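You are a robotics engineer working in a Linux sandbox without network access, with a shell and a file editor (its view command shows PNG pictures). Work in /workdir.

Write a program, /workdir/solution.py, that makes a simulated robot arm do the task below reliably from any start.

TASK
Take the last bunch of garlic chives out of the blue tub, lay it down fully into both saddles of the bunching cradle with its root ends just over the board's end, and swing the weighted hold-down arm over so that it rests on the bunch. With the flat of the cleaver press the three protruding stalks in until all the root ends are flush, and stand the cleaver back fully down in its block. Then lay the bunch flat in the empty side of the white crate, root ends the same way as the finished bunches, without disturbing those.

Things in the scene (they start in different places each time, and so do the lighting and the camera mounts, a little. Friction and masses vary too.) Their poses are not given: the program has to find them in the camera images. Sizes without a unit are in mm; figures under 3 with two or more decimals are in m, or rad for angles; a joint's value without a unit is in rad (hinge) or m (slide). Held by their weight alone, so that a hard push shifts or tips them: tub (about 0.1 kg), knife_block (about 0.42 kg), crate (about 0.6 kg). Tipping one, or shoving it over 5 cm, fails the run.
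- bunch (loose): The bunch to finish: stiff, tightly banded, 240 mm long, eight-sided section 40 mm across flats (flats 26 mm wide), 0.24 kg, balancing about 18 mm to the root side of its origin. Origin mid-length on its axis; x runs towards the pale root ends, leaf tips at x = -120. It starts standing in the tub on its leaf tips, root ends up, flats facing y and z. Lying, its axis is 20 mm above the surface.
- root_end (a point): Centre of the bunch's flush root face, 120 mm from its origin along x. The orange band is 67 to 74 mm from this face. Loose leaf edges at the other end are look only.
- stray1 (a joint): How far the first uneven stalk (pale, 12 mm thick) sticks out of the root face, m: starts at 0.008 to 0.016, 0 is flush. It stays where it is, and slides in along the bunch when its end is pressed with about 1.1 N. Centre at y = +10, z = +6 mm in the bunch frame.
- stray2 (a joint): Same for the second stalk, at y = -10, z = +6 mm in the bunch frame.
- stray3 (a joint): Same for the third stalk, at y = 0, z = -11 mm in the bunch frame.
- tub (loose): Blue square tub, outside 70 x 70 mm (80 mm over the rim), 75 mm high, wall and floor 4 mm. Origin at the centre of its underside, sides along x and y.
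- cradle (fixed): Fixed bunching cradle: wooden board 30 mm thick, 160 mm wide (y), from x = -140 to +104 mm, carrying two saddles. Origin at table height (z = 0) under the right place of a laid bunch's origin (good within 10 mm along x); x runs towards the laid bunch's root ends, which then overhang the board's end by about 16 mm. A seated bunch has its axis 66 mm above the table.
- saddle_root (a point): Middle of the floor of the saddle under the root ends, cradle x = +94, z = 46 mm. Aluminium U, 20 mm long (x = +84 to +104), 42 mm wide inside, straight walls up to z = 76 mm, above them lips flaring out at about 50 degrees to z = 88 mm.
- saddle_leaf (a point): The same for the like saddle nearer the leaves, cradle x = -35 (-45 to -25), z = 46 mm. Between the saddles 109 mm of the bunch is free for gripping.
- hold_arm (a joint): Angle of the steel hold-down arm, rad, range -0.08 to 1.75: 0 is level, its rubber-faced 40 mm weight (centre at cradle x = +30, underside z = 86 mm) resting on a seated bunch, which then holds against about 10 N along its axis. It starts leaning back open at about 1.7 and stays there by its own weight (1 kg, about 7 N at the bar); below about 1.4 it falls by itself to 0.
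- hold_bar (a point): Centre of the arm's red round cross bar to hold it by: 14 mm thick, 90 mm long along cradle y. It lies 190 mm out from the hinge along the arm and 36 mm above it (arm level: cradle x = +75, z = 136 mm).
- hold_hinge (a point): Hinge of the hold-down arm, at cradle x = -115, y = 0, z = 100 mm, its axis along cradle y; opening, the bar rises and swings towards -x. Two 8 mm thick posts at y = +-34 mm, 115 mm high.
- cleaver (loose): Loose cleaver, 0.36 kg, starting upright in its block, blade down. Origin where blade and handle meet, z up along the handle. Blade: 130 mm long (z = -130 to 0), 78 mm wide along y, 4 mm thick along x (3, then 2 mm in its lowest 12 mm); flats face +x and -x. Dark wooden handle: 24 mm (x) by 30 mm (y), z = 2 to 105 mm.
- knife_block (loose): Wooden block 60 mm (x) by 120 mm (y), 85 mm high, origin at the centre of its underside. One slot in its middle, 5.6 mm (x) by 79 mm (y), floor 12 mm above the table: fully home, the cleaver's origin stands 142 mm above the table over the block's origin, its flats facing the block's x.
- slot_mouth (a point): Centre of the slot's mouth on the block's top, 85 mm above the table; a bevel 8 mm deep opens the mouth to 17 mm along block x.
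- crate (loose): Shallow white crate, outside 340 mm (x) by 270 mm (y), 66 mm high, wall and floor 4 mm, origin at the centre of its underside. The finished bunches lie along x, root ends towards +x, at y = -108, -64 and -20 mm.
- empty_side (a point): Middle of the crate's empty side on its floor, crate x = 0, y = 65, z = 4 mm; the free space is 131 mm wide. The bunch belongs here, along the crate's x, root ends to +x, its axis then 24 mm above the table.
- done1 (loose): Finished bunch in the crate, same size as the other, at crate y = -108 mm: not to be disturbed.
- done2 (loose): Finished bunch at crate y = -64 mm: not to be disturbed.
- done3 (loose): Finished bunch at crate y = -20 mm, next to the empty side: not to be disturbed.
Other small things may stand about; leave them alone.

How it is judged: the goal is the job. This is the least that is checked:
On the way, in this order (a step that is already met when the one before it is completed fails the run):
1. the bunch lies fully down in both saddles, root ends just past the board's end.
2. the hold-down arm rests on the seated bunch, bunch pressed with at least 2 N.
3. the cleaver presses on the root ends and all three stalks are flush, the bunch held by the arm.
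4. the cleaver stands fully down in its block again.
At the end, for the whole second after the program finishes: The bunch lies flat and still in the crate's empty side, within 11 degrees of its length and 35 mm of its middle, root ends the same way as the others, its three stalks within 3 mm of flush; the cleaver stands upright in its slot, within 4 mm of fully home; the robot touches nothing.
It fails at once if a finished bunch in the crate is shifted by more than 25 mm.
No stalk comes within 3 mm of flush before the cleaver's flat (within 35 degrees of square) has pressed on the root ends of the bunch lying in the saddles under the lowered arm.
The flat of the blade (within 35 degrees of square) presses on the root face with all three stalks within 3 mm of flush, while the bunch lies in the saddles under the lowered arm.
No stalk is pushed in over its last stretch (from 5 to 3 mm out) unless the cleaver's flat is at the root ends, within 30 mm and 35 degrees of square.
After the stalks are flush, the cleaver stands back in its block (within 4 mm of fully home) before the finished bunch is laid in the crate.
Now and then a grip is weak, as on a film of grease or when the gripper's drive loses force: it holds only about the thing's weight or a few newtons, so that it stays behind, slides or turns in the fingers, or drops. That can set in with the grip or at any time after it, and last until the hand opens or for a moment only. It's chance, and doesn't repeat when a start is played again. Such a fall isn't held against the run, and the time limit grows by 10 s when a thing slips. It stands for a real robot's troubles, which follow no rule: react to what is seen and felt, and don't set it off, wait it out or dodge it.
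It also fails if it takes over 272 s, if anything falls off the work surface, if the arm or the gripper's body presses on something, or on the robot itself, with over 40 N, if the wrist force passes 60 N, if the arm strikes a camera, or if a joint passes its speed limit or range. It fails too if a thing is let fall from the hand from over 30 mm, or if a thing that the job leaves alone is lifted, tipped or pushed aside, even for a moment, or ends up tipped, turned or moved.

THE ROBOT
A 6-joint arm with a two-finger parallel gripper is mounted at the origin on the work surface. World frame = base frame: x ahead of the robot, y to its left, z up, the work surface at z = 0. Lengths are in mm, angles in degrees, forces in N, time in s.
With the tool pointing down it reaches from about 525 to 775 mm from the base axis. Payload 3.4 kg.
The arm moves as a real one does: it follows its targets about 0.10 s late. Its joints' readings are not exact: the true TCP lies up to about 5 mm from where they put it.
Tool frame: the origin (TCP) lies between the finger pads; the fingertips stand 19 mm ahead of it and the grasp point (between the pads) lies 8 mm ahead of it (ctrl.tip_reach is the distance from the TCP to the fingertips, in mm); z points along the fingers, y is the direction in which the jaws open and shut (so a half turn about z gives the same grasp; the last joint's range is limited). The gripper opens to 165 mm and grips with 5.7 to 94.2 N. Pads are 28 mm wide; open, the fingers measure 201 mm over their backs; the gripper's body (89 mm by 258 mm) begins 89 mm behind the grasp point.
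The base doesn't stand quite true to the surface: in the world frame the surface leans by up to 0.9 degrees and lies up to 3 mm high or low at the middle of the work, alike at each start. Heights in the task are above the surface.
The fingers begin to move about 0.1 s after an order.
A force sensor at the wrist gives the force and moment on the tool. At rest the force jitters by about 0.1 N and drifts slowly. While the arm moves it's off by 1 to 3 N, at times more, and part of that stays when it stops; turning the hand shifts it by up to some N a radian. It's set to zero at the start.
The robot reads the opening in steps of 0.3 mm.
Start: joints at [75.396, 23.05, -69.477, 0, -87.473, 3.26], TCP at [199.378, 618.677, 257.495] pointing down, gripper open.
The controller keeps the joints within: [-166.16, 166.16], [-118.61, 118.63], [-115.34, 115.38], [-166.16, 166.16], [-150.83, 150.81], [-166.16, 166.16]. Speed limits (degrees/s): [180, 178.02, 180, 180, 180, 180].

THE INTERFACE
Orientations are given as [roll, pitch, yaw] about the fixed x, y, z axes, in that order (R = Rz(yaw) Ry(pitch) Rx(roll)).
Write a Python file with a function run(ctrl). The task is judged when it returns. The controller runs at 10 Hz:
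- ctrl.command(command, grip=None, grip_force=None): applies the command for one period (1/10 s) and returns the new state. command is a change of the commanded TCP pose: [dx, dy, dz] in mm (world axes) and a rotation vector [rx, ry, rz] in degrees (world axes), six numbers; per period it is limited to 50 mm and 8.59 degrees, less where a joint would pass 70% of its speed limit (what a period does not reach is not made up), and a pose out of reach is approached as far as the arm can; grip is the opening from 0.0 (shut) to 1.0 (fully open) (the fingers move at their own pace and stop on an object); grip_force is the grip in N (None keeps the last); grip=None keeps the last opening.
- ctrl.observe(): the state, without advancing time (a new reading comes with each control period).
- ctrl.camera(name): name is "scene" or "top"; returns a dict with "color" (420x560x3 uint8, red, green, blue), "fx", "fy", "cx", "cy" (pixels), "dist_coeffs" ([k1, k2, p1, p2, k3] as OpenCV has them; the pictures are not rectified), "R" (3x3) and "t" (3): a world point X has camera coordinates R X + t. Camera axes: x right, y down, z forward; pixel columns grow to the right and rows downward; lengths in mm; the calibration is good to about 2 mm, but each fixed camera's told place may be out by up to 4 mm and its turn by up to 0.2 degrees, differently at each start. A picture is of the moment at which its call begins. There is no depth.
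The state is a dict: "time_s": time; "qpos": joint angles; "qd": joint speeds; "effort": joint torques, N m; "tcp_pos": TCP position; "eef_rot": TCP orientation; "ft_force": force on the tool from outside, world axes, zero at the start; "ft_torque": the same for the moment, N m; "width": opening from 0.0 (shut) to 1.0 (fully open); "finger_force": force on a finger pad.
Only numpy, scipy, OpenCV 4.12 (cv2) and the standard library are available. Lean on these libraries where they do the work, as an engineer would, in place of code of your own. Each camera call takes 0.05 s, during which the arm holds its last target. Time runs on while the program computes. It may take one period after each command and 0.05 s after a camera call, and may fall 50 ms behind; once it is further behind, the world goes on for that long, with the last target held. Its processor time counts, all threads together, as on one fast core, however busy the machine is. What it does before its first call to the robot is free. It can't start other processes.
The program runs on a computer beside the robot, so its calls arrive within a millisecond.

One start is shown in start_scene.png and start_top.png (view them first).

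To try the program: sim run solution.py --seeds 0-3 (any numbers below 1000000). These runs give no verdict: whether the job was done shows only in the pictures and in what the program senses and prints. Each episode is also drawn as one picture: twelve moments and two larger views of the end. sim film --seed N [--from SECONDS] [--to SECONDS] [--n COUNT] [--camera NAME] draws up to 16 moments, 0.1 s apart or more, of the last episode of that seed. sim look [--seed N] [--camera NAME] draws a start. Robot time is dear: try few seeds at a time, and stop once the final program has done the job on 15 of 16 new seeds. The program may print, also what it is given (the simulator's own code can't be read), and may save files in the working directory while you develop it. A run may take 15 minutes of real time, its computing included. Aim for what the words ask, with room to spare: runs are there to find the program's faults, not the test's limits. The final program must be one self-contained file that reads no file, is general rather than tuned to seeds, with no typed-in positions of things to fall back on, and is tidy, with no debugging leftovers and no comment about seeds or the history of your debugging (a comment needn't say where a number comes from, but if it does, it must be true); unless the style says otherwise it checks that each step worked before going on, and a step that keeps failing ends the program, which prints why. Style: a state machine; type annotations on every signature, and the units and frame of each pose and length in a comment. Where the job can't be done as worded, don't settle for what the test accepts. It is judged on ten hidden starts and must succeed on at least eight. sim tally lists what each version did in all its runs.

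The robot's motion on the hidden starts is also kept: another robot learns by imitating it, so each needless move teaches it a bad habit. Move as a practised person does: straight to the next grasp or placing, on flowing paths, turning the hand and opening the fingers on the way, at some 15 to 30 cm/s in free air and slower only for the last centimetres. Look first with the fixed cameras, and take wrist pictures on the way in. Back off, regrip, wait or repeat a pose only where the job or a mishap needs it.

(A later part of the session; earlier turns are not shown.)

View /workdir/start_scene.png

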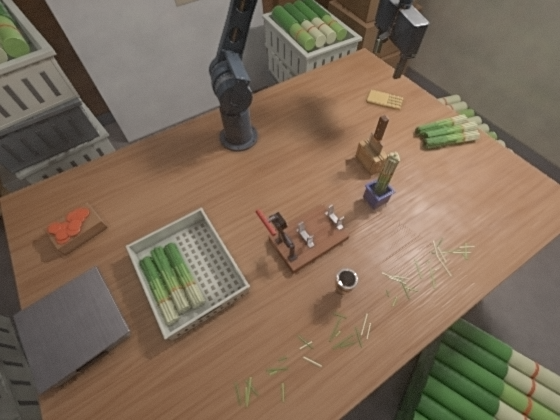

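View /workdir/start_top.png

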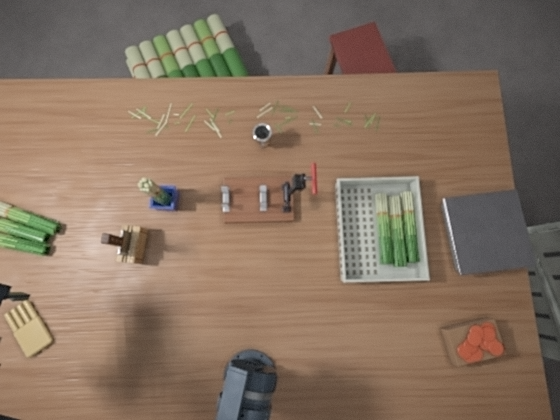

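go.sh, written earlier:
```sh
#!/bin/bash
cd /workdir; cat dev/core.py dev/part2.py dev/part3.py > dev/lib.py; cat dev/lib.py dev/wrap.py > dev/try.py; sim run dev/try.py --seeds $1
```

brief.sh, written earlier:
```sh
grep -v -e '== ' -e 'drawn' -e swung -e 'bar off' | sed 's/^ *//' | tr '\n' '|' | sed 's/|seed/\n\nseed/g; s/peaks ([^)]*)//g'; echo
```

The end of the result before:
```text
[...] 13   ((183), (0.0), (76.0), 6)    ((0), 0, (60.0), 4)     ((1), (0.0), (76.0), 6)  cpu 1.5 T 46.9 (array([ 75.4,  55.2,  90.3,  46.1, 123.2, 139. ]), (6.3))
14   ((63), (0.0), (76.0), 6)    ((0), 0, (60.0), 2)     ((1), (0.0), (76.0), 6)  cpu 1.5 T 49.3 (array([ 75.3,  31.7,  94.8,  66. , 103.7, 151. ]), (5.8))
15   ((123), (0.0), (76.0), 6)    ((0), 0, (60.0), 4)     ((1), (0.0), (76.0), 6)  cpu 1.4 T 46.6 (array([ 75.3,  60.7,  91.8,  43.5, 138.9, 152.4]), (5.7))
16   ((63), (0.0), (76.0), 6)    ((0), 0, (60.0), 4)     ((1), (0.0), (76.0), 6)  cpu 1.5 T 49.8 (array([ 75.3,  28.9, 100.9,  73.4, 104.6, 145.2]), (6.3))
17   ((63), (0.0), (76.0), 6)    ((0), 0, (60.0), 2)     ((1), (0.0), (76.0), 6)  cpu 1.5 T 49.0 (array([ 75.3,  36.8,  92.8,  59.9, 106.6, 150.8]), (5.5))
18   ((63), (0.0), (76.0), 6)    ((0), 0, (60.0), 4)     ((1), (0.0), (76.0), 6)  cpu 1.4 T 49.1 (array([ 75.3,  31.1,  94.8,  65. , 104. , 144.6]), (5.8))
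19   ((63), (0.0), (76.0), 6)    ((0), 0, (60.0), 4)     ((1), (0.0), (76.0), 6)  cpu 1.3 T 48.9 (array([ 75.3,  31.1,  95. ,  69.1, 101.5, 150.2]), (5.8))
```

```bash
cd /workdir; wc -l dev/*.py; cat dev/core.py
```

```bash
cd /workdir; cat dev/part2.py
```

```bash
cd /workdir; sed -n 1,420p dev/part3.py
```

```bash
cd /workdir; sed -n '421,$p' dev/part3.py
```

```bash
cd /workdir; cat dev/go.sh dev/brief.sh dev/wrap.py dev/show.py dev/viz.py dev/fake.py; ls . data pics
```

```text
    20 dev/an_touch.py
    44 dev/calib.py
   193 dev/core.py
    27 dev/fake.py
    30 dev/fitg.py
    23 dev/fitk.py
     6 dev/grab.py
    19 dev/grip.py
    22 dev/ident.py
  1398 dev/lib.py
  1080 dev/lib_v1.py
     4 dev/mont.py
   489 dev/part2.py
   716 dev/part3.py
    15 dev/show.py
    22 dev/t1.py
    15 dev/t2.py
    11 dev/t3.py
     8 dev/t4.py
   208 dev/touch.py
    28 dev/touch_body.py
  1101 dev/try.py
   105 dev/vis.py
     9 dev/viz.py
    22 dev/wrap.py
    10 dev/zoom.py
  5625 total
"""Finish the last bunch of garlic chives: tub, cradle, hold-down arm, cleaver, crate.

Lengths are in mm, angles in degrees and forces in N. A pose is a 4x4 matrix in the world (robot base)
frame unless its comment names another frame.

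The two fixed cameras find the things by their colours and edges, and are kept in line with the robot by
sighting the gripper. Every placing ends by touch. The job is a state machine (class Job).
"""
from __future__ import annotations

import copy
import itertools
from collections import Counter
from dataclasses import dataclass, field
from enum import Enum, auto
from functools import cached_property
from typing import Any, Callable, Iterable, NamedTuple, Sequence

import cv2
import numpy as np
from scipy.spatial.transform import Rotation

Array = np.ndarray
Pose = np.ndarray  # 4x4 rigid transform (or a stack of them), translation in mm
Vector = Sequence[float] | np.ndarray

X, Y, Z = np.eye(3)


class Abort(Exception):
    """The job cannot go on."""


class Mishap(Exception):
    """A step went wrong, but may be tried again after a fresh look."""


# ---------------------------------------------------------------- geometry

def make_pose(position: Vector = (0, 0, 0), turn: Vector = (0, 0, 0)) -> Pose:
    """Pose from a position (mm) and a rotation vector (degrees); either may be a stack."""
    position, turn = np.broadcast_arrays(np.asarray(position, float), np.asarray(turn, float))
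    pose = np.zeros(position.shape[:-1] + (4, 4))
    pose[..., :3, :3] = Rotation.from_rotvec(turn.copy(), degrees=True).as_matrix()
    pose[..., :3, 3], pose[..., 3, 3] = position, 1
    return pose


def unit(vector: Vector) -> Array:
    return np.asarray(vector, float) / np.linalg.norm(vector, axis=-1, keepdims=True)


def inverse(pose: Pose) -> Pose:
    return np.linalg.inv(pose)


def transform(pose: Pose, points: Vector) -> Array:
    """Points (n x 3, mm) of the pose's frame in its parent frame, for one pose or a stack."""
    return np.asarray(points, float) @ np.swapaxes(pose[..., :3, :3], -1, -2) + pose[..., None, :3, 3]


def shifted(pose: Pose, offset: Vector) -> Pose:
    """The pose moved by an offset in its parent frame (mm)."""
    return make_pose(offset) @ pose


def relative(frame: Pose, pose: Pose) -> Array:
    """Position (mm) of a pose in another pose's frame."""
    return (inverse(frame) @ pose)[:3, 3]


def difference(start: Pose, end: Pose) -> tuple[Array, Array]:
    """Move (mm) and rotation vector (degrees) from start to end, in their parent's axes."""
    turn = Rotation.from_matrix(end[..., :3, :3] @ np.swapaxes(start[..., :3, :3], -1, -2))
    return end[..., :3, 3] - start[..., :3, 3], turn.as_rotvec(degrees=True)


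def between(start: Pose, end: Pose, share: float | Array) -> Pose:
    """Poses at the given shares of the straight way from start to end."""
    move, turn = difference(start, end)
    share = np.asarray(share)[..., None]
    pose = make_pose(turn=turn * share) @ start
    pose[..., :3, 3] = start[..., :3, 3] + move * share
    return pose


def distance(start: Pose, end: Pose) -> Array:
    """Length of the way between poses (mm), a degree of turn counting as TURN_LENGTH."""
    move, turn = difference(start, end)
    return np.hypot(np.linalg.norm(move, axis=-1), TURN_LENGTH * np.linalg.norm(turn, axis=-1))


# ---------------------------------------------------------------- the robot

PERIOD = 0.1  # s
START_JOINTS = np.array([75.396, 23.05, -69.477, 0, -87.473, 3.26])  # degrees
JOINT_LIMITS = np.array([166.16, 118.6, 115.3, 166.16, 150.8, 166.16])  # degrees, either way
# Link lengths, mm: shoulder height, sideways offset of the arm's plane, upper arm, forearm,
# sideways offset at the wrist, and wrist to TCP.
SHOULDER, SIDE, UPPER_ARM, FOREARM, WRIST_SIDE, HAND = 274.63, 13.5, 382.77, 499.58, -50.44, 347.32
FULL_OPENING = 165.0  # mm
TURN_LENGTH = 3.6  # mm of path that one degree of turn counts as
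FAST, CAREFUL = 280.0, 90.0  # mm/s, in free air and close to things
ACCELERATION = 600.0  # mm/s^2
JOINT_SPEED = 95.0  # degrees/s


def link_poses(joints: Array) -> list[Pose]:
    """World poses (mm) of the six links and then the TCP, for joint angles in degrees."""
    offsets = [0 * Z, SHOULDER * Z + SIDE * Y, UPPER_ARM * Z, FOREARM * Z, WRIST_SIDE * Y, HAND * Z]
    poses = [np.eye(4)]
    for index, (offset, axis) in enumerate(zip(offsets, (Z, Y, -Y, Z, -Y, Z))):
        poses.append(poses[-1] @ make_pose(offset, joints[..., index, None] * axis))
    return poses[1:] + [poses[-1] @ make_pose(turn=180 * Z)]


def solve_joints(tcp: Pose) -> Array:
    """Joint angles (degrees, elbow up) for world TCP poses; NaN where out of reach."""
    wrist, tool = tcp[..., :3, 3] - HAND * tcp[..., :3, 2], tcp[..., :3, 2]
    wrist_axis = unit(np.cross(Z, wrist))
    for _ in range(6):
        x, y, z = np.moveaxis(wrist - WRIST_SIDE * wrist_axis - SHOULDER * Z, -1, 0)
        out = np.sqrt(np.maximum(x * x + y * y - SIDE ** 2, 1))
        cosine = (out * out + z * z - UPPER_ARM ** 2 - FOREARM ** 2) / (2 * UPPER_ARM * FOREARM)
        bend = np.arccos(np.clip(cosine, -1, 1))
        q1 = np.arctan2(y, x) - np.arctan2(SIDE, out)
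        q2 = np.arctan2(out, z) - np.arctan2(FOREARM * np.sin(bend), UPPER_ARM + FOREARM * np.cos(bend))
        forearm = Rotation.from_euler("ZY", np.stack([q1, q2 + bend], -1)).as_matrix()
        wrist_axis = unit(np.cross(forearm[..., 2], tool))
    hand = np.swapaxes(forearm, -1, -2) @ tcp[..., :3, :3] * [-1, -1, 1]
    q4, q5, q6 = np.moveaxis(Rotation.from_matrix(hand).as_euler("ZYZ"), -1, 0)
    joints = np.degrees(np.stack([q1, q2, -bend, q4, -q5, q6], -1))
    return np.where(cosine[..., None] < 0.97, joints, np.nan)


class Leg(NamedTuple):
    """One stretch of a path."""
    goal: Pose  # TCP, world frame, mm
    speed: float = FAST  # mm/s
    rounding: float = 60.0  # mm before and after the goal over which the corner is cut


def trace(start: Pose, legs: Sequence[Leg], spacing: float) -> tuple[Pose, Array]:
    """World TCP poses about `spacing` mm apart along rounded legs, and the speed limit at each."""
    corners = [start] + [leg.goal for leg in legs]
    lengths = [max(float(distance(a, b)), 1e-6) for a, b in itertools.pairwise(corners)]
    poses, speeds, entry, used = [start[None]], [[legs[0].speed]], start, 0.0
    for index, leg in enumerate(legs):
        last = index == len(legs) - 1
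        room = lengths[index] - used
        used = 0.0 if last else min(leg.rounding, room, 0.55 * lengths[index + 1])
        leave = between(leg.goal, corners[index], used / lengths[index])
        share = np.linspace(0, 1, int((room - used) / spacing) + 3)[1:]
        poses.append(between(entry, leave, share))
        speeds.append(np.full(len(share), leg.speed))
        entry = leg.goal if last else between(leg.goal, corners[index + 2], used / lengths[index + 1])
        if used:
            share = np.linspace(0, 1, int(2 * used / spacing) + 3)[1:]
            poses.append(between(between(leave, leg.goal, share), between(leg.goal, entry, share), share))
            speeds.append(leg.speed + (legs[index + 1].speed - leg.speed) * share)
    poses, speeds = np.concatenate(poses), np.concatenate(speeds)
    moved = np.r_[True, distance(poses[:-1], poses[1:]) > 1e-3]
    return poses[moved], speeds[moved]


def schedule(start: Pose, legs: Sequence[Leg], first_speed: float, last_speed: float) -> Pose:
    """World TCP poses, one per control period, that follow the legs smoothly; speeds in mm/s."""
    poses, limit = trace(start, legs, 4.0)
    if len(poses) < 3:
        return poses[-1:]
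    joints = solve_joints(poses)
    if not reachable(joints):
        raise Mishap("a move lies outside the arm's reach")
    steps = distance(poses[:-1], poses[1:])
    joint_rate = np.abs(np.diff(joints, axis=0)).max(axis=1) / steps
    heading = np.diff(poses[:, :3, 3], axis=0) / steps[:, None]
    bend = np.linalg.norm(np.diff(heading, axis=0), axis=1) / np.maximum(steps[1:], steps[:-1]).clip(2)
    limit[1:] = np.minimum(limit[1:], JOINT_SPEED / (joint_rate + 1e-9))
    limit[1:-1] = np.minimum(limit[1:-1], np.sqrt(1.5 * ACCELERATION / (bend + 1e-9)))
    limit[0], limit[-1] = first_speed, last_speed
    along = np.r_[0, np.cumsum(steps)]
    limit = np.minimum(limit, np.sqrt(last_speed ** 2 + ACCELERATION * (along[-1] - along)))  # a soft arrival
    speed = np.sqrt((limit ** 2 + 2 * ACCELERATION * np.abs(along[:, None] - along)).min(axis=1))
    times = np.r_[0, np.cumsum(2 * steps / (speed[1:] + speed[:-1]))]
    ticks = np.linspace(0, times[-1], int(np.ceil(times[-1] / PERIOD)) + 1)[1:]
    place = np.interp(ticks, times, np.arange(len(poses)))
    index = np.minimum(place.astype(int), len(poses) - 2)
    return between(poses[index], poses[index + 1], place - index)


def reachable(joints: Array, margin: float = 0.5) -> bool:
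    """Whether a run of joint angles (degrees) is continuous and inside the limits by the margin."""
    return bool((np.abs(joints) < JOINT_LIMITS - margin).all() and (np.abs(np.diff(joints, axis=0)) < 90).all())
```

```text


# ---------------------------------------------------------------- shapes

def box(x0: float, x1: float, y0: float, y1: float, z0: float, z1: float) -> Array:
    """Lowest and highest corner of a box, mm."""
    return np.array([[x0, y0, z0], [x1, y1, z1]], float)


def walls(x: float, y: float, thickness: float, z0: float, z1: float) -> list[Array]:
    """Four boxes around an opening of +-x by +-y, mm."""
    wide, deep = x + thickness, y + thickness
    return [box(-wide, wide, -deep, -y, z0, z1), box(-wide, wide, y, deep, z0, z1),
            box(-wide, -x, -y, y, z0, z1), box(x, wide, -y, y, z0, z1)]


def lattice(*values: Iterable[float]) -> Array:
    """All combinations of the values, one per row."""
    return np.stack(np.meshgrid(*map(list, values), indexing="ij"), -1).reshape(-1, len(values)).astype(float)


def box_edges(*boxes: Array) -> list[Array]:
    """The edges (2 x 3, mm) of boxes; a flat box gives a rectangle."""
    return [np.array([a, b]) for solid in boxes
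            for a, b in itertools.combinations(np.unique(lattice(*solid.T), axis=0), 2) if (a != b).sum() == 1]


def skin(boxes: Sequence[Array], spacing: float) -> Array:
    """Points on the faces of boxes, at most `spacing` mm apart."""
    faces = []
    for low, high in boxes:
        points = lattice(*(np.linspace(a, b, int(np.ceil((b - a) / spacing)) + 1) for a, b in zip(low, high)))
        faces.append(points[((points == low) | (points == high)).any(axis=1)])
    return np.concatenate(faces)


class Rod(NamedTuple):
    """A round part; mm, in the frame of its thing."""
    start: Array
    end: Array
    radius: float
    tints: tuple[Array, Array]  # colour weights that come out larger on the rod than beyond its sides and ends


@dataclass
class Shape:
    """What a thing fills and how it looks, in its own frame, mm."""
    solids: list[Array]  # boxes that block the view and the way
    edges: list[Array] = field(default_factory=list)
    rods: list[Rod] = field(default_factory=list)
    patches: list[tuple[str, Array]] = field(default_factory=list)  # a colour, and points that show it
    middle: Vector = (0, 0, 0)  # of what is seen of it


class Body(NamedTuple):
    shape: Shape
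    pose: Pose  # world frame, mm


ANY, REDDER, PALER = np.array([[0, 0, 0], [1, -1.15, 0], [0, 0.6, 0.5]])  # weights of red, green and blue

# The robot: the gripper in the TCP frame, the arm's outer links in their own frames; mm.
PALM, RAIL = box(-25.3, 25.3, -126.5, 126.5, -202, -97), box(-20, 20, -110, 110, -97, -81)
BRACKET, WRIST = box(-66, -25, -18, 18, -125, -85), box(-27, 27, -27, 27, -347, -202)
LINK_SHAPES = {2: Shape([box(-24, 24, -24, 24, 0, 290), box(-45, 45, -45, 45, 290, 450)]),
               3: Shape([box(-42, 42, -70, 85, -42, 42)])}


def finger_boxes(opening: float) -> list[Array]:
    """The fingers in the TCP frame at an opening, mm."""
    inner, outer = opening / 2 + 1, opening / 2 + 18
    return [box(-13, 13, inner, outer, -81, 19), box(-13, 13, -outer, -inner, -81, 19)]


def robot_bodies(joints: Array, opening: float) -> list[Body]:
    """The arm's outer links and, last, the gripper, for joints in degrees and an opening in mm."""
    links, fingers = link_poses(joints), finger_boxes(opening)
    hand = Shape([PALM, RAIL, BRACKET, WRIST, *fingers], box_edges(PALM, *fingers), middle=-120 * Z)
    return [Body(shape, links[index]) for index, shape in LINK_SHAPES.items()] + [Body(hand, links[-1])]


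# The things, each in the frame that the task gives it; mm.
TUB = Shape(walls(31, 31, 4, 0, 70) + walls(31, 31, 9, 70, 75),
            box_edges(box(-35, 35, -35, 35, 0, 70), box(-40, 40, -40, 40, 75, 75), box(-31, 31, -31, 31, 75, 75)),
            patches=[("blue", lattice((-26, 0, 26), (-26, 0, 26), (45, 73)))], middle=55 * Z)
BUNCH = Shape([box(-120, 136, -20, 20, -20, 20)], rods=[Rod(-120 * X, 123 * X, 20, (ANY, PALER))], middle=40 * X)
STANDING = make_pose(124 * Z, -90 * Y)  # the bunch on its leaf tips, tub frame

BLADE, HANDLE = box(-2, 2, -39, 39, -130, 0), box(-12, 12, -15, 15, 2, 105)
CLEAVER = Shape([BLADE, HANDLE], box_edges(BLADE * [0, 1, 1], HANDLE))
SHEATHED = make_pose(142 * Z)  # the cleaver fully home, block frame
SLOT_DEPTH = 73.0
BLOCK = Shape([box(-30, 30, -60, 60, 0, 85)], box_edges(box(-30, 30, -60, 60, 0, 85)), middle=50 * Z)
LOADED_BLOCK = Shape(BLOCK.solids + [transform(SHEATHED, solid) for solid in CLEAVER.solids],
                     BLOCK.edges + [transform(SHEATHED, edge) for edge in CLEAVER.edges],
                     patches=[("brown", lattice([0], [0], range(157, 242, 12)))], middle=110 * Z)

OPEN_ANGLE = 100.2  # degrees; the open hold-down arm leans on its stop
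BAR = np.array([190.0, 0, 36])  # the hold-down arm's frame has its origin on the hinge and x along the arm
HOLD_ARM = Shape([box(-10, 200, -10, 10, -10, 10), box(122, 168, -22, 22, -14, 28), box(183, 197, -45, 45, 29, 43)],
                 patches=[("red", BAR + lattice([0], range(-42, 43, 12), [0]))])


def hold_arm_pose(angle: float | Array) -> Pose:
    """The hold-down arm in the cradle frame (mm) at an angle in degrees."""
    return make_pose([-115, 0, 100], -np.asarray(angle)[..., None] * Y)


OPEN_BAR = transform(hold_arm_pose(OPEN_ANGLE), [BAR])[0]  # cradle frame
SADDLES = [box(x - 10, x + 10, *section) for x in (94, -35)
           for section in ((-42, 42, 30, 34), (-24, 24, 34, 46), (21, 24, 46, 78), (-24, -21, 46, 78),
                           (25, 34, 82, 86), (-34, -25, 82, 86))]
CRADLE = Shape([box(-140, 104, -80, 80, 0, 30), box(-125, -105, -38, 38, 30, 115), *SADDLES],
               box_edges(box(-139, 103, -79, 79, 29, 29), *SADDLES),
               [Rod(OPEN_BAR - 45 * Y, OPEN_BAR + 45 * Y, 7, (REDDER, REDDER))],
               [("red", OPEN_BAR + lattice([0], range(-42, 43, 12), [0])),
                ("grey", lattice((94, -35), (-12, 0, 12), [46])), ("grey", lattice((94, -35), (-28, 28), [82])),
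                ("dark", lattice([-115], (-30, -10, 10, 30), [100]))], 70 * Z)
SEATED = make_pose(66 * Z)  # the bunch in the saddles, cradle frame

CRATE = Shape(walls(166, 131, 10, 0, 66) + [box(-125, 125, -128, 0, 0, 44)],
              box_edges(box(-176, 176, -141, 141, 66, 66), box(-166, 166, -131, 131, 66, 66)), [],
              [("green", lattice((-90, -30), (-100, -64, -20), [40])),
               ("grey", np.r_[lattice((-140, 0, 140), (40, 100), [30]), lattice([145], (-100, -30), [40])]),
               ("grey", np.r_[lattice((-168, -80, 0, 80, 168), (-133, 133), [66]),
                              lattice((-168, 168), (-60, 0, 60), [66])])], 66 * Z)
PACKED = make_pose([0, 65, 24])  # the bunch in the empty side, crate frame

SHAPES = {"tub": TUB, "cradle": CRADLE, "block": BLOCK, "crate": CRATE, "bunch": BUNCH, "cleaver": CLEAVER}

# How this robot stands, which is alike at each start.
SURFACE = make_pose([0, 0, -3.0], [-0.206, -0.574, 0])  # the work surface, found by touch; world frame, mm
BASE_TURN = make_pose(turn=0.45 * Z)  # the cameras see the arm turned about this much further than it reads
UP = SURFACE[:3, 2]


def height(points: Array) -> Array:
    """Height (mm) of world points above the work surface."""
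    return (points - SURFACE[:3, 3]) @ UP


def raised(pose: Pose, rise: float) -> Pose:
    """A world pose moved `rise` mm away from the work surface."""
    return shifted(pose, rise * UP)


def clearance(points: Array, bodies: Sequence[Body]) -> float:
    """Least distance (mm, at most 60) from world points to the bodies and the work surface."""
    points = points.reshape(-1, 3)
    least = float(height(points).min(initial=60))
    for shape, pose in bodies:
        local, solids = transform(inverse(pose), points), np.array(shape.solids)
        local = local[((local > solids.min(axis=(0, 1)) - least) & (local < solids.max(axis=(0, 1)) + least)).all(1)]
        outside = np.maximum(np.maximum(solids[:, None, 0] - local, local - solids[:, None, 1]), 0)
        least = float(np.linalg.norm(outside, axis=-1).min(initial=least))
    return least


def hidden(points: Array, eye: Array, bodies: Sequence[Body]) -> Array:
    """Which world points (mm) lie behind or inside one of the bodies as seen from the eye."""
    result = np.zeros(len(points), bool)
    for shape, pose in bodies:
        local = transform(inverse(pose), np.r_[points, eye[None]])
        cores = np.array(shape.solids)[:, :, None] + np.array([0.4, -0.4])[:, None, None]
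        reach = (cores - local[:-1]) / (local[-1] - local[:-1] + 1e-9)
        result |= (np.maximum(reach.min(axis=1).max(axis=-1), 0) < reach.max(axis=1).min(axis=-1)).any(axis=0)
    return result


# ---------------------------------------------------------------- seeing

def ramp(values: Array, zero: float, one: float) -> Array:
    """Values mapped linearly so that `zero` gives 0 and `one` gives 1, and held in that range."""
    return np.clip((values - zero) / (one - zero), 0, 1)


class Outline(NamedTuple):
    points: Array  # three for each short piece, in the thing's frame, mm
    tints: Array  # for each piece, the colour step expected across it; zero for any step


def edge_pieces(edges: Sequence[Array]) -> Array:
    """Edges cut into pieces about 16 mm long, of three points each."""
    pieces = [np.zeros((0, 3, 3))]
    for start, end in edges:
        count = 3 * round(np.linalg.norm(end - start) / 16 + 0.1)
        pieces.append((start + (np.arange(count)[:, None] + 0.5) / max(count, 1) * (end - start)).reshape(-1, 3, 3))
    return np.concatenate(pieces)


def rod_outline(rod: Rod, eye: Array) -> list[tuple[Array, Array, Array]]:
    """A rod's sides and ends seen from an eye (mm, its thing's frame): pieces, the way inwards, and the tint."""
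    axis = unit(rod.end - rod.start)
    side = rod.radius * unit(np.cross(axis, eye - rod.start))
    lines = [(edge_pieces([np.array([rod.start, rod.end]) + out]), -out, rod.tints[0]) for out in (side, -side)]
    angles = np.radians(np.linspace(-50, 50, 9)).reshape(3, 3, 1)
    for centre, inward in ((rod.start, axis), (rod.end, -axis)):
        bulge = np.cross(side, axis) * np.sign(inward @ (eye - centre))
        lines.append((centre + np.sin(angles) * side + np.cos(angles) * bulge, inward, rod.tints[1]))
    return lines


class View:
    """One picture with its calibration."""

    def __init__(self, shot: dict[str, Any]) -> None:
        self.extrinsics = np.eye(4)  # world frame to camera frame, mm
        self.extrinsics[:3] = np.c_[shot["R"], shot["t"]] @ BASE_TURN
        self.focal, self.centre = np.array([shot["fx"], shot["fy"]]), np.array([shot["cx"], shot["cy"]])
        self.radial = np.asarray(shot["dist_coeffs"])[[4, 1, 0]]
        self.shift = np.zeros(2)  # pixels by which things appear off their projection
        self.rgb = shot["color"].astype(np.float32)
        self.old_greens: Array | float = 0.0  # 1 at pixels that show other bunches than the one to finish
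        tone = 16 * np.sqrt(self.rgb)
        self.slopes = [cv2.Scharr(tone, -1, *order, scale=1 / 32) for order in ((1, 0), (0, 1))]
        self.soft_slopes = [cv2.GaussianBlur(slope, (0, 0), 1.0) for slope in self.slopes]

    @property
    def eye(self) -> Array:
        """The camera's position, world frame, mm."""
        return inverse(self.extrinsics)[:3, 3]

    @cached_property
    def colours(self) -> dict[str, Array]:
        """How much (0 to 1) each pixel shows each of the colours that the things have."""
        red, green, blue = cv2.split(self.rgb + 1)
        top, bottom = cv2.max(cv2.max(red, green), blue), cv2.min(cv2.min(red, green), blue)
        small = cv2.resize(top, None, fx=0.25, fy=0.25, interpolation=cv2.INTER_AREA).clip(1, 255).astype(np.uint8)
        light = top / cv2.resize(cv2.medianBlur(small, 21), top.shape[::-1])
        warmth, yellow = (red - green) / red, (green - blue) / green
        dark, new = ramp(light, 0.7, 0.5), 1 - self.old_greens
        return {"blue": ramp((blue - cv2.max(red, green)) / blue, 0.05, 0.2),
                "red": ramp(warmth, 0.24, 0.36) * ramp((green - blue) / (red - green).clip(1), 0.32, 0.2),
                "green": new * ramp(warmth, 0.1, -0.04) * ramp(yellow, 0.1, 0.25),
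                "pale": new * ramp(np.abs(warmth - 0.05), 0.12, 0.07) * ramp(yellow, 0.08, 0.15),
                "wood": ramp(warmth, 0.1, 0.18),
                "grey": ramp(1 - bottom / top, 0.25, 0.15) * ramp(light, 0.5, 0.7),
                "dark": dark,
                "brown": dark * ramp((red - blue) / red, 0.12, 0.28) * ramp(warmth, 0.08, 0.2)}

    def loosened(self) -> View:
        """This view with its colours spread by two pixels, so that ill-aligned views still agree."""
        loose = copy.copy(self)
        loose.colours = {name: cv2.blur(cv2.dilate(amount, np.ones((3, 3))), (3, 3))
                         for name, amount in self.colours.items()}
        return loose

    def project(self, points: Array) -> Array:
        """Pixels at which world points (mm) appear."""
        local = points @ self.extrinsics[:3, :3].T + self.extrinsics[:3, 3]
        flat = local[..., :2] / local[..., 2:]
        square = flat[..., :1] ** 2 + flat[..., 1:] ** 2
        return flat * (1 + square * np.polyval(self.radial, square)) * self.focal + self.centre + self.shift

    def align(self, body: Body, seen: Pose) -> None:
        """Shift the projection so that the body falls where the world pose `seen` falls now."""
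        meant, found = self.project(transform(np.array([body.pose, seen]), [body.shape.middle]))[:, 0]
        self.shift = self.shift + found - meant

    def level_move(self, point: Array, pixels: Array) -> Array:
        """The move along the surface (world frame, mm) that shifts a world point's image by the pixels."""
        axes = SURFACE[:3, :2].T
        return np.linalg.solve((self.project(point + axes) - self.project(point)).T, pixels) @ axes

    def colour_at(self, colour: str, points: Array) -> Array:
        """Amount of a colour at world points (trials x points x 3, mm)."""
        return cv2.remap(self.colours[colour], self.project(points).astype(np.float32), None, cv2.INTER_LINEAR)

    def outline(self, body: Body, others: Sequence[Body]) -> Outline:
        """The parts of the body's outline that neither it nor the others hide."""
        pieces, eye = edge_pieces(body.shape.edges), self.eye
        pieces = pieces[~hidden(transform(body.pose, pieces.reshape(-1, 3)), eye, [body]).reshape(-1, 3).any(axis=1)]
        tints = np.zeros((len(pieces), 3))
        for rod in body.shape.rods:
            for line, inward, tint in rod_outline(rod, transform(inverse(body.pose), [eye])[0]):
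                ends = self.project(transform(body.pose, [line[0, 0], line[0, 2], line[0, 0] + inward]))
                side = np.sign(np.linalg.det(ends[1:] - ends[0]))
                pieces, tints = np.r_[pieces, line], np.r_[tints, np.tile(side * tint, (len(line), 1))]
        points = transform(body.pose, pieces.reshape(-1, 3))
        outside = (np.abs(self.project(points) - self.centre) > self.centre - 10).any(axis=1)
        seen = ~(outside | hidden(points, eye, others)).reshape(-1, 3).any(axis=1)
        return Outline(pieces[seen].reshape(-1, 3), tints[seen])

    def contrast(self, pixels: Array, tints: Array, soft: bool) -> Array:
        """Mean edge strength across an outline laid on the sharp or softened picture (trials x points x 2)."""
        if not pixels.size:
            return np.zeros(len(pixels))
        slopes = [cv2.remap(slope, pixels.astype(np.float32), None, cv2.INTER_LINEAR if soft else cv2.INTER_CUBIC)
                  for slope in (self.soft_slopes if soft else self.slopes)]
        right, down = ((slope[:, 0::3] + slope[:, 1::3] + slope[:, 2::3]) / 3 for slope in slopes)
        along = pixels[:, 2::3] - pixels[:, 0::3]
        length = np.linalg.norm(along, axis=-1) + 1e-6
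        step = (down * along[..., :1] - right * along[..., 1:]) / length[..., None]
        tinted = (step * tints).sum(axis=-1)
        strength = np.where(tints.any(axis=1), 1.5 * tinted / np.sqrt(np.abs(tinted) + 2),
                            np.sqrt(np.linalg.norm(step, axis=-1) + 2) - 2)
        return (length * strength).sum(axis=1) / (length.sum(axis=1) + 20)


Score = Callable[[Array, bool], Array]  # rates a stack of trials, coarsely or finely; higher is better


class Fit(NamedTuple):
    pose: Pose  # world frame, mm
    score: float


def climb(score: Score, spans: Vector, counts: int | Sequence[int] = 7, rounds: int = 6) -> tuple[Array, float]:
    """The offsets within about +-spans that score best, by a grid search that narrows and sharpens."""
    best, spans = np.zeros(len(spans)), np.asarray(spans, float)
    for index in range(rounds + 1):
        counts = np.broadcast_to(3 if index else counts, spans.shape)
        trials = best + lattice(*(np.linspace(-span, span, count) if span else [0] for span, count in zip(spans, counts)))
        scores = score(trials, index == 0)
        best, spans = trials[scores.argmax()], spans * 1.25 / (counts - 1)
    return best, float(scores.max())


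def fit_pose(score: Score, pose: Pose, spans: Vector, counts: int | Sequence[int] = 7, rounds: int = 6) -> Fit:
    """The best world pose within +-spans of a pose (x, y, z in mm and turns in degrees, in its own frame)."""
    def rate(offsets: Array, soft: bool) -> Array:
        return score(pose @ make_pose(offsets[:, :3], offsets[:, 3:]), soft)

    best, value = climb(rate, spans, counts, rounds)
    return Fit(pose @ make_pose(best[:3], best[3:]), value)


def best_fit(fits: Iterable[Fit]) -> Fit:
    return max(fits, key=lambda fit: fit.score)


def colour_match(views: Sequence[View], patches: Sequence[tuple[str, Array]], poses: Pose) -> Array:
    """For each world pose, how well (0 to 1) every view shows the patches' colours."""
    return np.mean([np.min([view.colour_at(colour, transform(poses, points)).mean(axis=1) for view in views], axis=0)
                    for colour, points in patches], axis=0)


def edge_score(views: Sequence[View], body: Body, others: Sequence[Body] = ()) -> Score:
    """Rates world poses near the body's by the edges seen along its outline, and coarsely also by colour."""
    outlines = [view.outline(body, others) for view in views]

    def score(poses: Pose, soft: bool) -> Array:
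        strength = np.mean([view.contrast(view.project(transform(poses, line.points)), line.tints, soft)
                            for view, line in zip(views, outlines)], axis=0)
        return strength + colour_match(views, body.shape.patches, poses) if soft and body.shape.patches else strength

    return score


def bunch_score(views: Sequence[View]) -> Score:
    """Rates world poses of the bunch by its colours: 1 if all show, 0 if it is hidden, below if wood shows."""
    stations = np.r_[np.linspace(-116, 42, 24), np.linspace(58, 117, 9)][:, None, None]  # mm along its axis
    around = np.radians([-55, 0, 55])[:, None]

    def score(poses: Pose, soft: bool) -> Array:
        axis, centre = poses[:, None, None, :3, 0], poses[:, None, None, :3, 3]
        total = np.zeros(len(poses))
        for view in views:
            side = 19 * unit(np.cross(axis, view.eye - centre))
            points = centre + stations * axis + np.sin(around) * side + np.cos(around) * np.cross(side, axis)
            points = points.reshape(len(poses), -1, 3)
            leaves, roots = points[:, :72], points[:, 72:]
            total += view.colour_at("green", leaves).sum(axis=1) + view.colour_at("pale", roots).sum(axis=1)
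            total -= 0.6 * (view.colour_at("wood", points).sum(axis=1) + view.colour_at("green", roots).sum(axis=1))
        return total / (len(views) * len(stations) * len(around))

    return score


def cleaver_score(views: Sequence[View], pose: Pose, others: Sequence[Body]) -> Score:
    """Rates world poses of the cleaver near a pose by its edges and by where the dark handle ends."""
    edges = edge_score(views, Body(CLEAVER, pose), others)
    handle, blade = lattice([0], (-8, 8), range(4, 100, 6)), lattice([0], (-8, 8), range(-64, -10, 6))

    def score(poses: Pose, soft: bool) -> Array:
        dark = [view.colour_at("dark", transform(poses, handle)).sum(axis=1)
                - view.colour_at("dark", transform(poses, blade)).sum(axis=1) for view in views]
        return edges(poses, soft) + 2 * np.mean(dark, axis=0) / len(handle)

    return score


def work_area(spacing: float, yaws: Iterable[float] = (0,)) -> Pose:
    """World poses on the surface in front of the robot, `spacing` mm apart, at the yaws in degrees."""
    places = lattice(np.arange(200, 850, spacing), np.arange(-700, 700, spacing), yaws)
    places = places[np.abs(np.hypot(places[:, 0], places[:, 1]) - 625) < 225]
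    return SURFACE @ make_pose(places * [1, 1, 0], places * Z)


PLACES, PLACES_AND_YAWS = work_area(8), work_area(30, range(0, 360, 15))


def nearby(pose: Pose, reach: float, count: int, yaws: Iterable[float]) -> Pose:
    """Poses on a count x count grid within `reach` mm of a pose, at further yaws in degrees."""
    offsets = lattice(np.linspace(-reach, reach, count), np.linspace(-reach, reach, count), yaws)
    return pose @ make_pose(offsets * [1, 1, 0], offsets * Z)


def best_place(views: Sequence[View], patches: Sequence[tuple[str, Array]], poses: Pose, name: str) -> Pose:
    """The one of the world poses at which the patches' colours are seen best."""
    match = colour_match(views, patches, poses)
    if match.max() < 0.25:
        raise Abort(f"the {name} is not to be seen")
    return poses[match.argmax()]


def fit_level(views: Sequence[View], body: Body, others: Sequence[Body], reach: float, yaw: float,
              counts: int | Sequence[int] = 5, rounds: int = 5) -> Fit:
    """Edge fit of a thing standing on the surface within `reach` mm and `yaw` degrees of the body's pose."""
    return fit_pose(edge_score(views, body, others), body.pose, [reach, reach, 0, 0, 0, yaw], counts, rounds)


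def fit_standing(views: Sequence[View], body: Body, others: Sequence[Body], yaws: Iterable[float]) -> Pose:
    """World pose of a thing standing near the body's pose, at about one of the further yaws (degrees).

    The views are left shifted so that they agree on this thing, which helps with the next one.
    """
    shape, starts = body.shape, body.pose @ make_pose(turn=np.outer(list(yaws), Z))
    rough = [fit_level(views, Body(shape, start), others, 16, 8, (9, 9, 3, 3, 3, 5), 2) for start in starts]
    rough.sort(key=lambda fit: -fit.score)
    pose = best_fit(fit_level(views, Body(shape, fit.pose), others, 4, 5, rounds=4) for fit in rough[:3]).pose
    for _ in range(2):
        for view in views:
            view.align(Body(shape, pose), fit_level([view], Body(shape, pose), others, 4, 0).pose)
        pose = fit_level(views, Body(shape, pose), others, 1, 2, 3).pose
    return pose


class Sighting(NamedTuple):
    """Where a thing was seen in the first pictures."""
    pose: Pose  # world frame, mm
    middle: Array  # of what was seen, world frame, mm
    shifts: list[Array]  # pixels by which it appeared off that pose in each view


def find_things(views: Sequence[View]) -> dict[str, Sighting]:
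    """Find the things as they stand at the start."""
    loose, found = [view.loosened() for view in views], {}

    def note(name: str, shape: Shape, pose: Pose) -> Pose:
        found[name] = Sighting(pose, transform(pose, [shape.middle])[0], [view.shift for view in views])
        return pose

    crate = best_place(loose, CRATE.patches[:2], PLACES_AND_YAWS, "crate")
    crate = best_place(loose, CRATE.patches, nearby(crate, 48, 13, range(-21, 22, 3)), "crate")
    alone = [fit_level([view], Body(CRATE, crate), [], 20, 6, (11, 11, 3, 3, 3, 7)).pose for view in views]
    crate = note("crate", CRATE, between(*alone, 0.5))
    for view, seen in zip(views, alone):
        view.align(Body(CRATE, crate), seen)
    note("crate", CRATE, crate)

    tub = best_place(loose, TUB.patches, PLACES, "tub")
    bunch = Body(BUNCH, tub @ STANDING)
    under_bar = best_place(loose, [("red", lattice((-10, 0, 10), (-10, 0, 10), OPEN_BAR[2:]))], PLACES, "red bar")
    trials = nearby(under_bar, 32, 9, range(0, 360, 5)) @ make_pose(-OPEN_BAR[0] * X)
    cradle = best_place(loose, CRADLE.patches, trials, "cradle")
    arm = Body(Shape(HOLD_ARM.solids[:2]), cradle @ hold_arm_pose(OPEN_ANGLE))
    note("cradle", CRADLE, fit_standing(views, Body(CRADLE, cradle), [arm, bunch], (-8, 0, 8)))

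    tub = note("tub", TUB, fit_standing(views, Body(TUB, tub), [bunch], range(-36, 37, 18)))
    upper_part = Body(Shape(BUNCH.solids, rods=[BUNCH.rods[0]._replace(start=-40 * X)]), tub @ STANDING)
    note("bunch", BUNCH, fit_pose(edge_score(views, upper_part, [Body(TUB, tub)]), upper_part.pose, [0, 8, 8, 0, 0, 0]).pose)

    off_cradle = PLACES[np.linalg.norm(PLACES[:, :3, 3] - under_bar[:3, 3], axis=1) > 130]
    block = best_place(loose, LOADED_BLOCK.patches, off_cradle, "cleaver")
    block = note("block", LOADED_BLOCK, fit_standing(views, Body(LOADED_BLOCK, block), [bunch], range(0, 180, 18)))
    found["cleaver"] = found["block"]._replace(pose=block @ SHEATHED)
    return found


def lying(position: Array, yaw: Array, pitch: Array) -> Pose:
    """World poses at positions (mm) with x at a yaw and raised by a pitch (degrees), and y level."""
    return make_pose(position, np.asarray(yaw)[..., None] * Z) @ make_pose(turn=-np.asarray(pitch)[..., None] * Y)


def levelled(pose: Pose) -> Pose:
    """A world pose turned about its x axis so that its y axis is level."""
    x, y, z = pose[:3, 0]
    return lying(pose[:3, 3], np.degrees(np.arctan2(y, x)), np.degrees(np.arcsin(z)))


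def search_bunch(views: Sequence[View]) -> Fit:
    """Find the bunch wherever it has fallen."""
    spots = [best_place(views, [("green", lattice((-24, -8, 8, 24), (-24, -8, 8, 24), [level]))], PLACES, "bunch")]
    return None


def search_cleaver(views: Sequence[View], others: Sequence[Body]) -> Fit:
    return None
```

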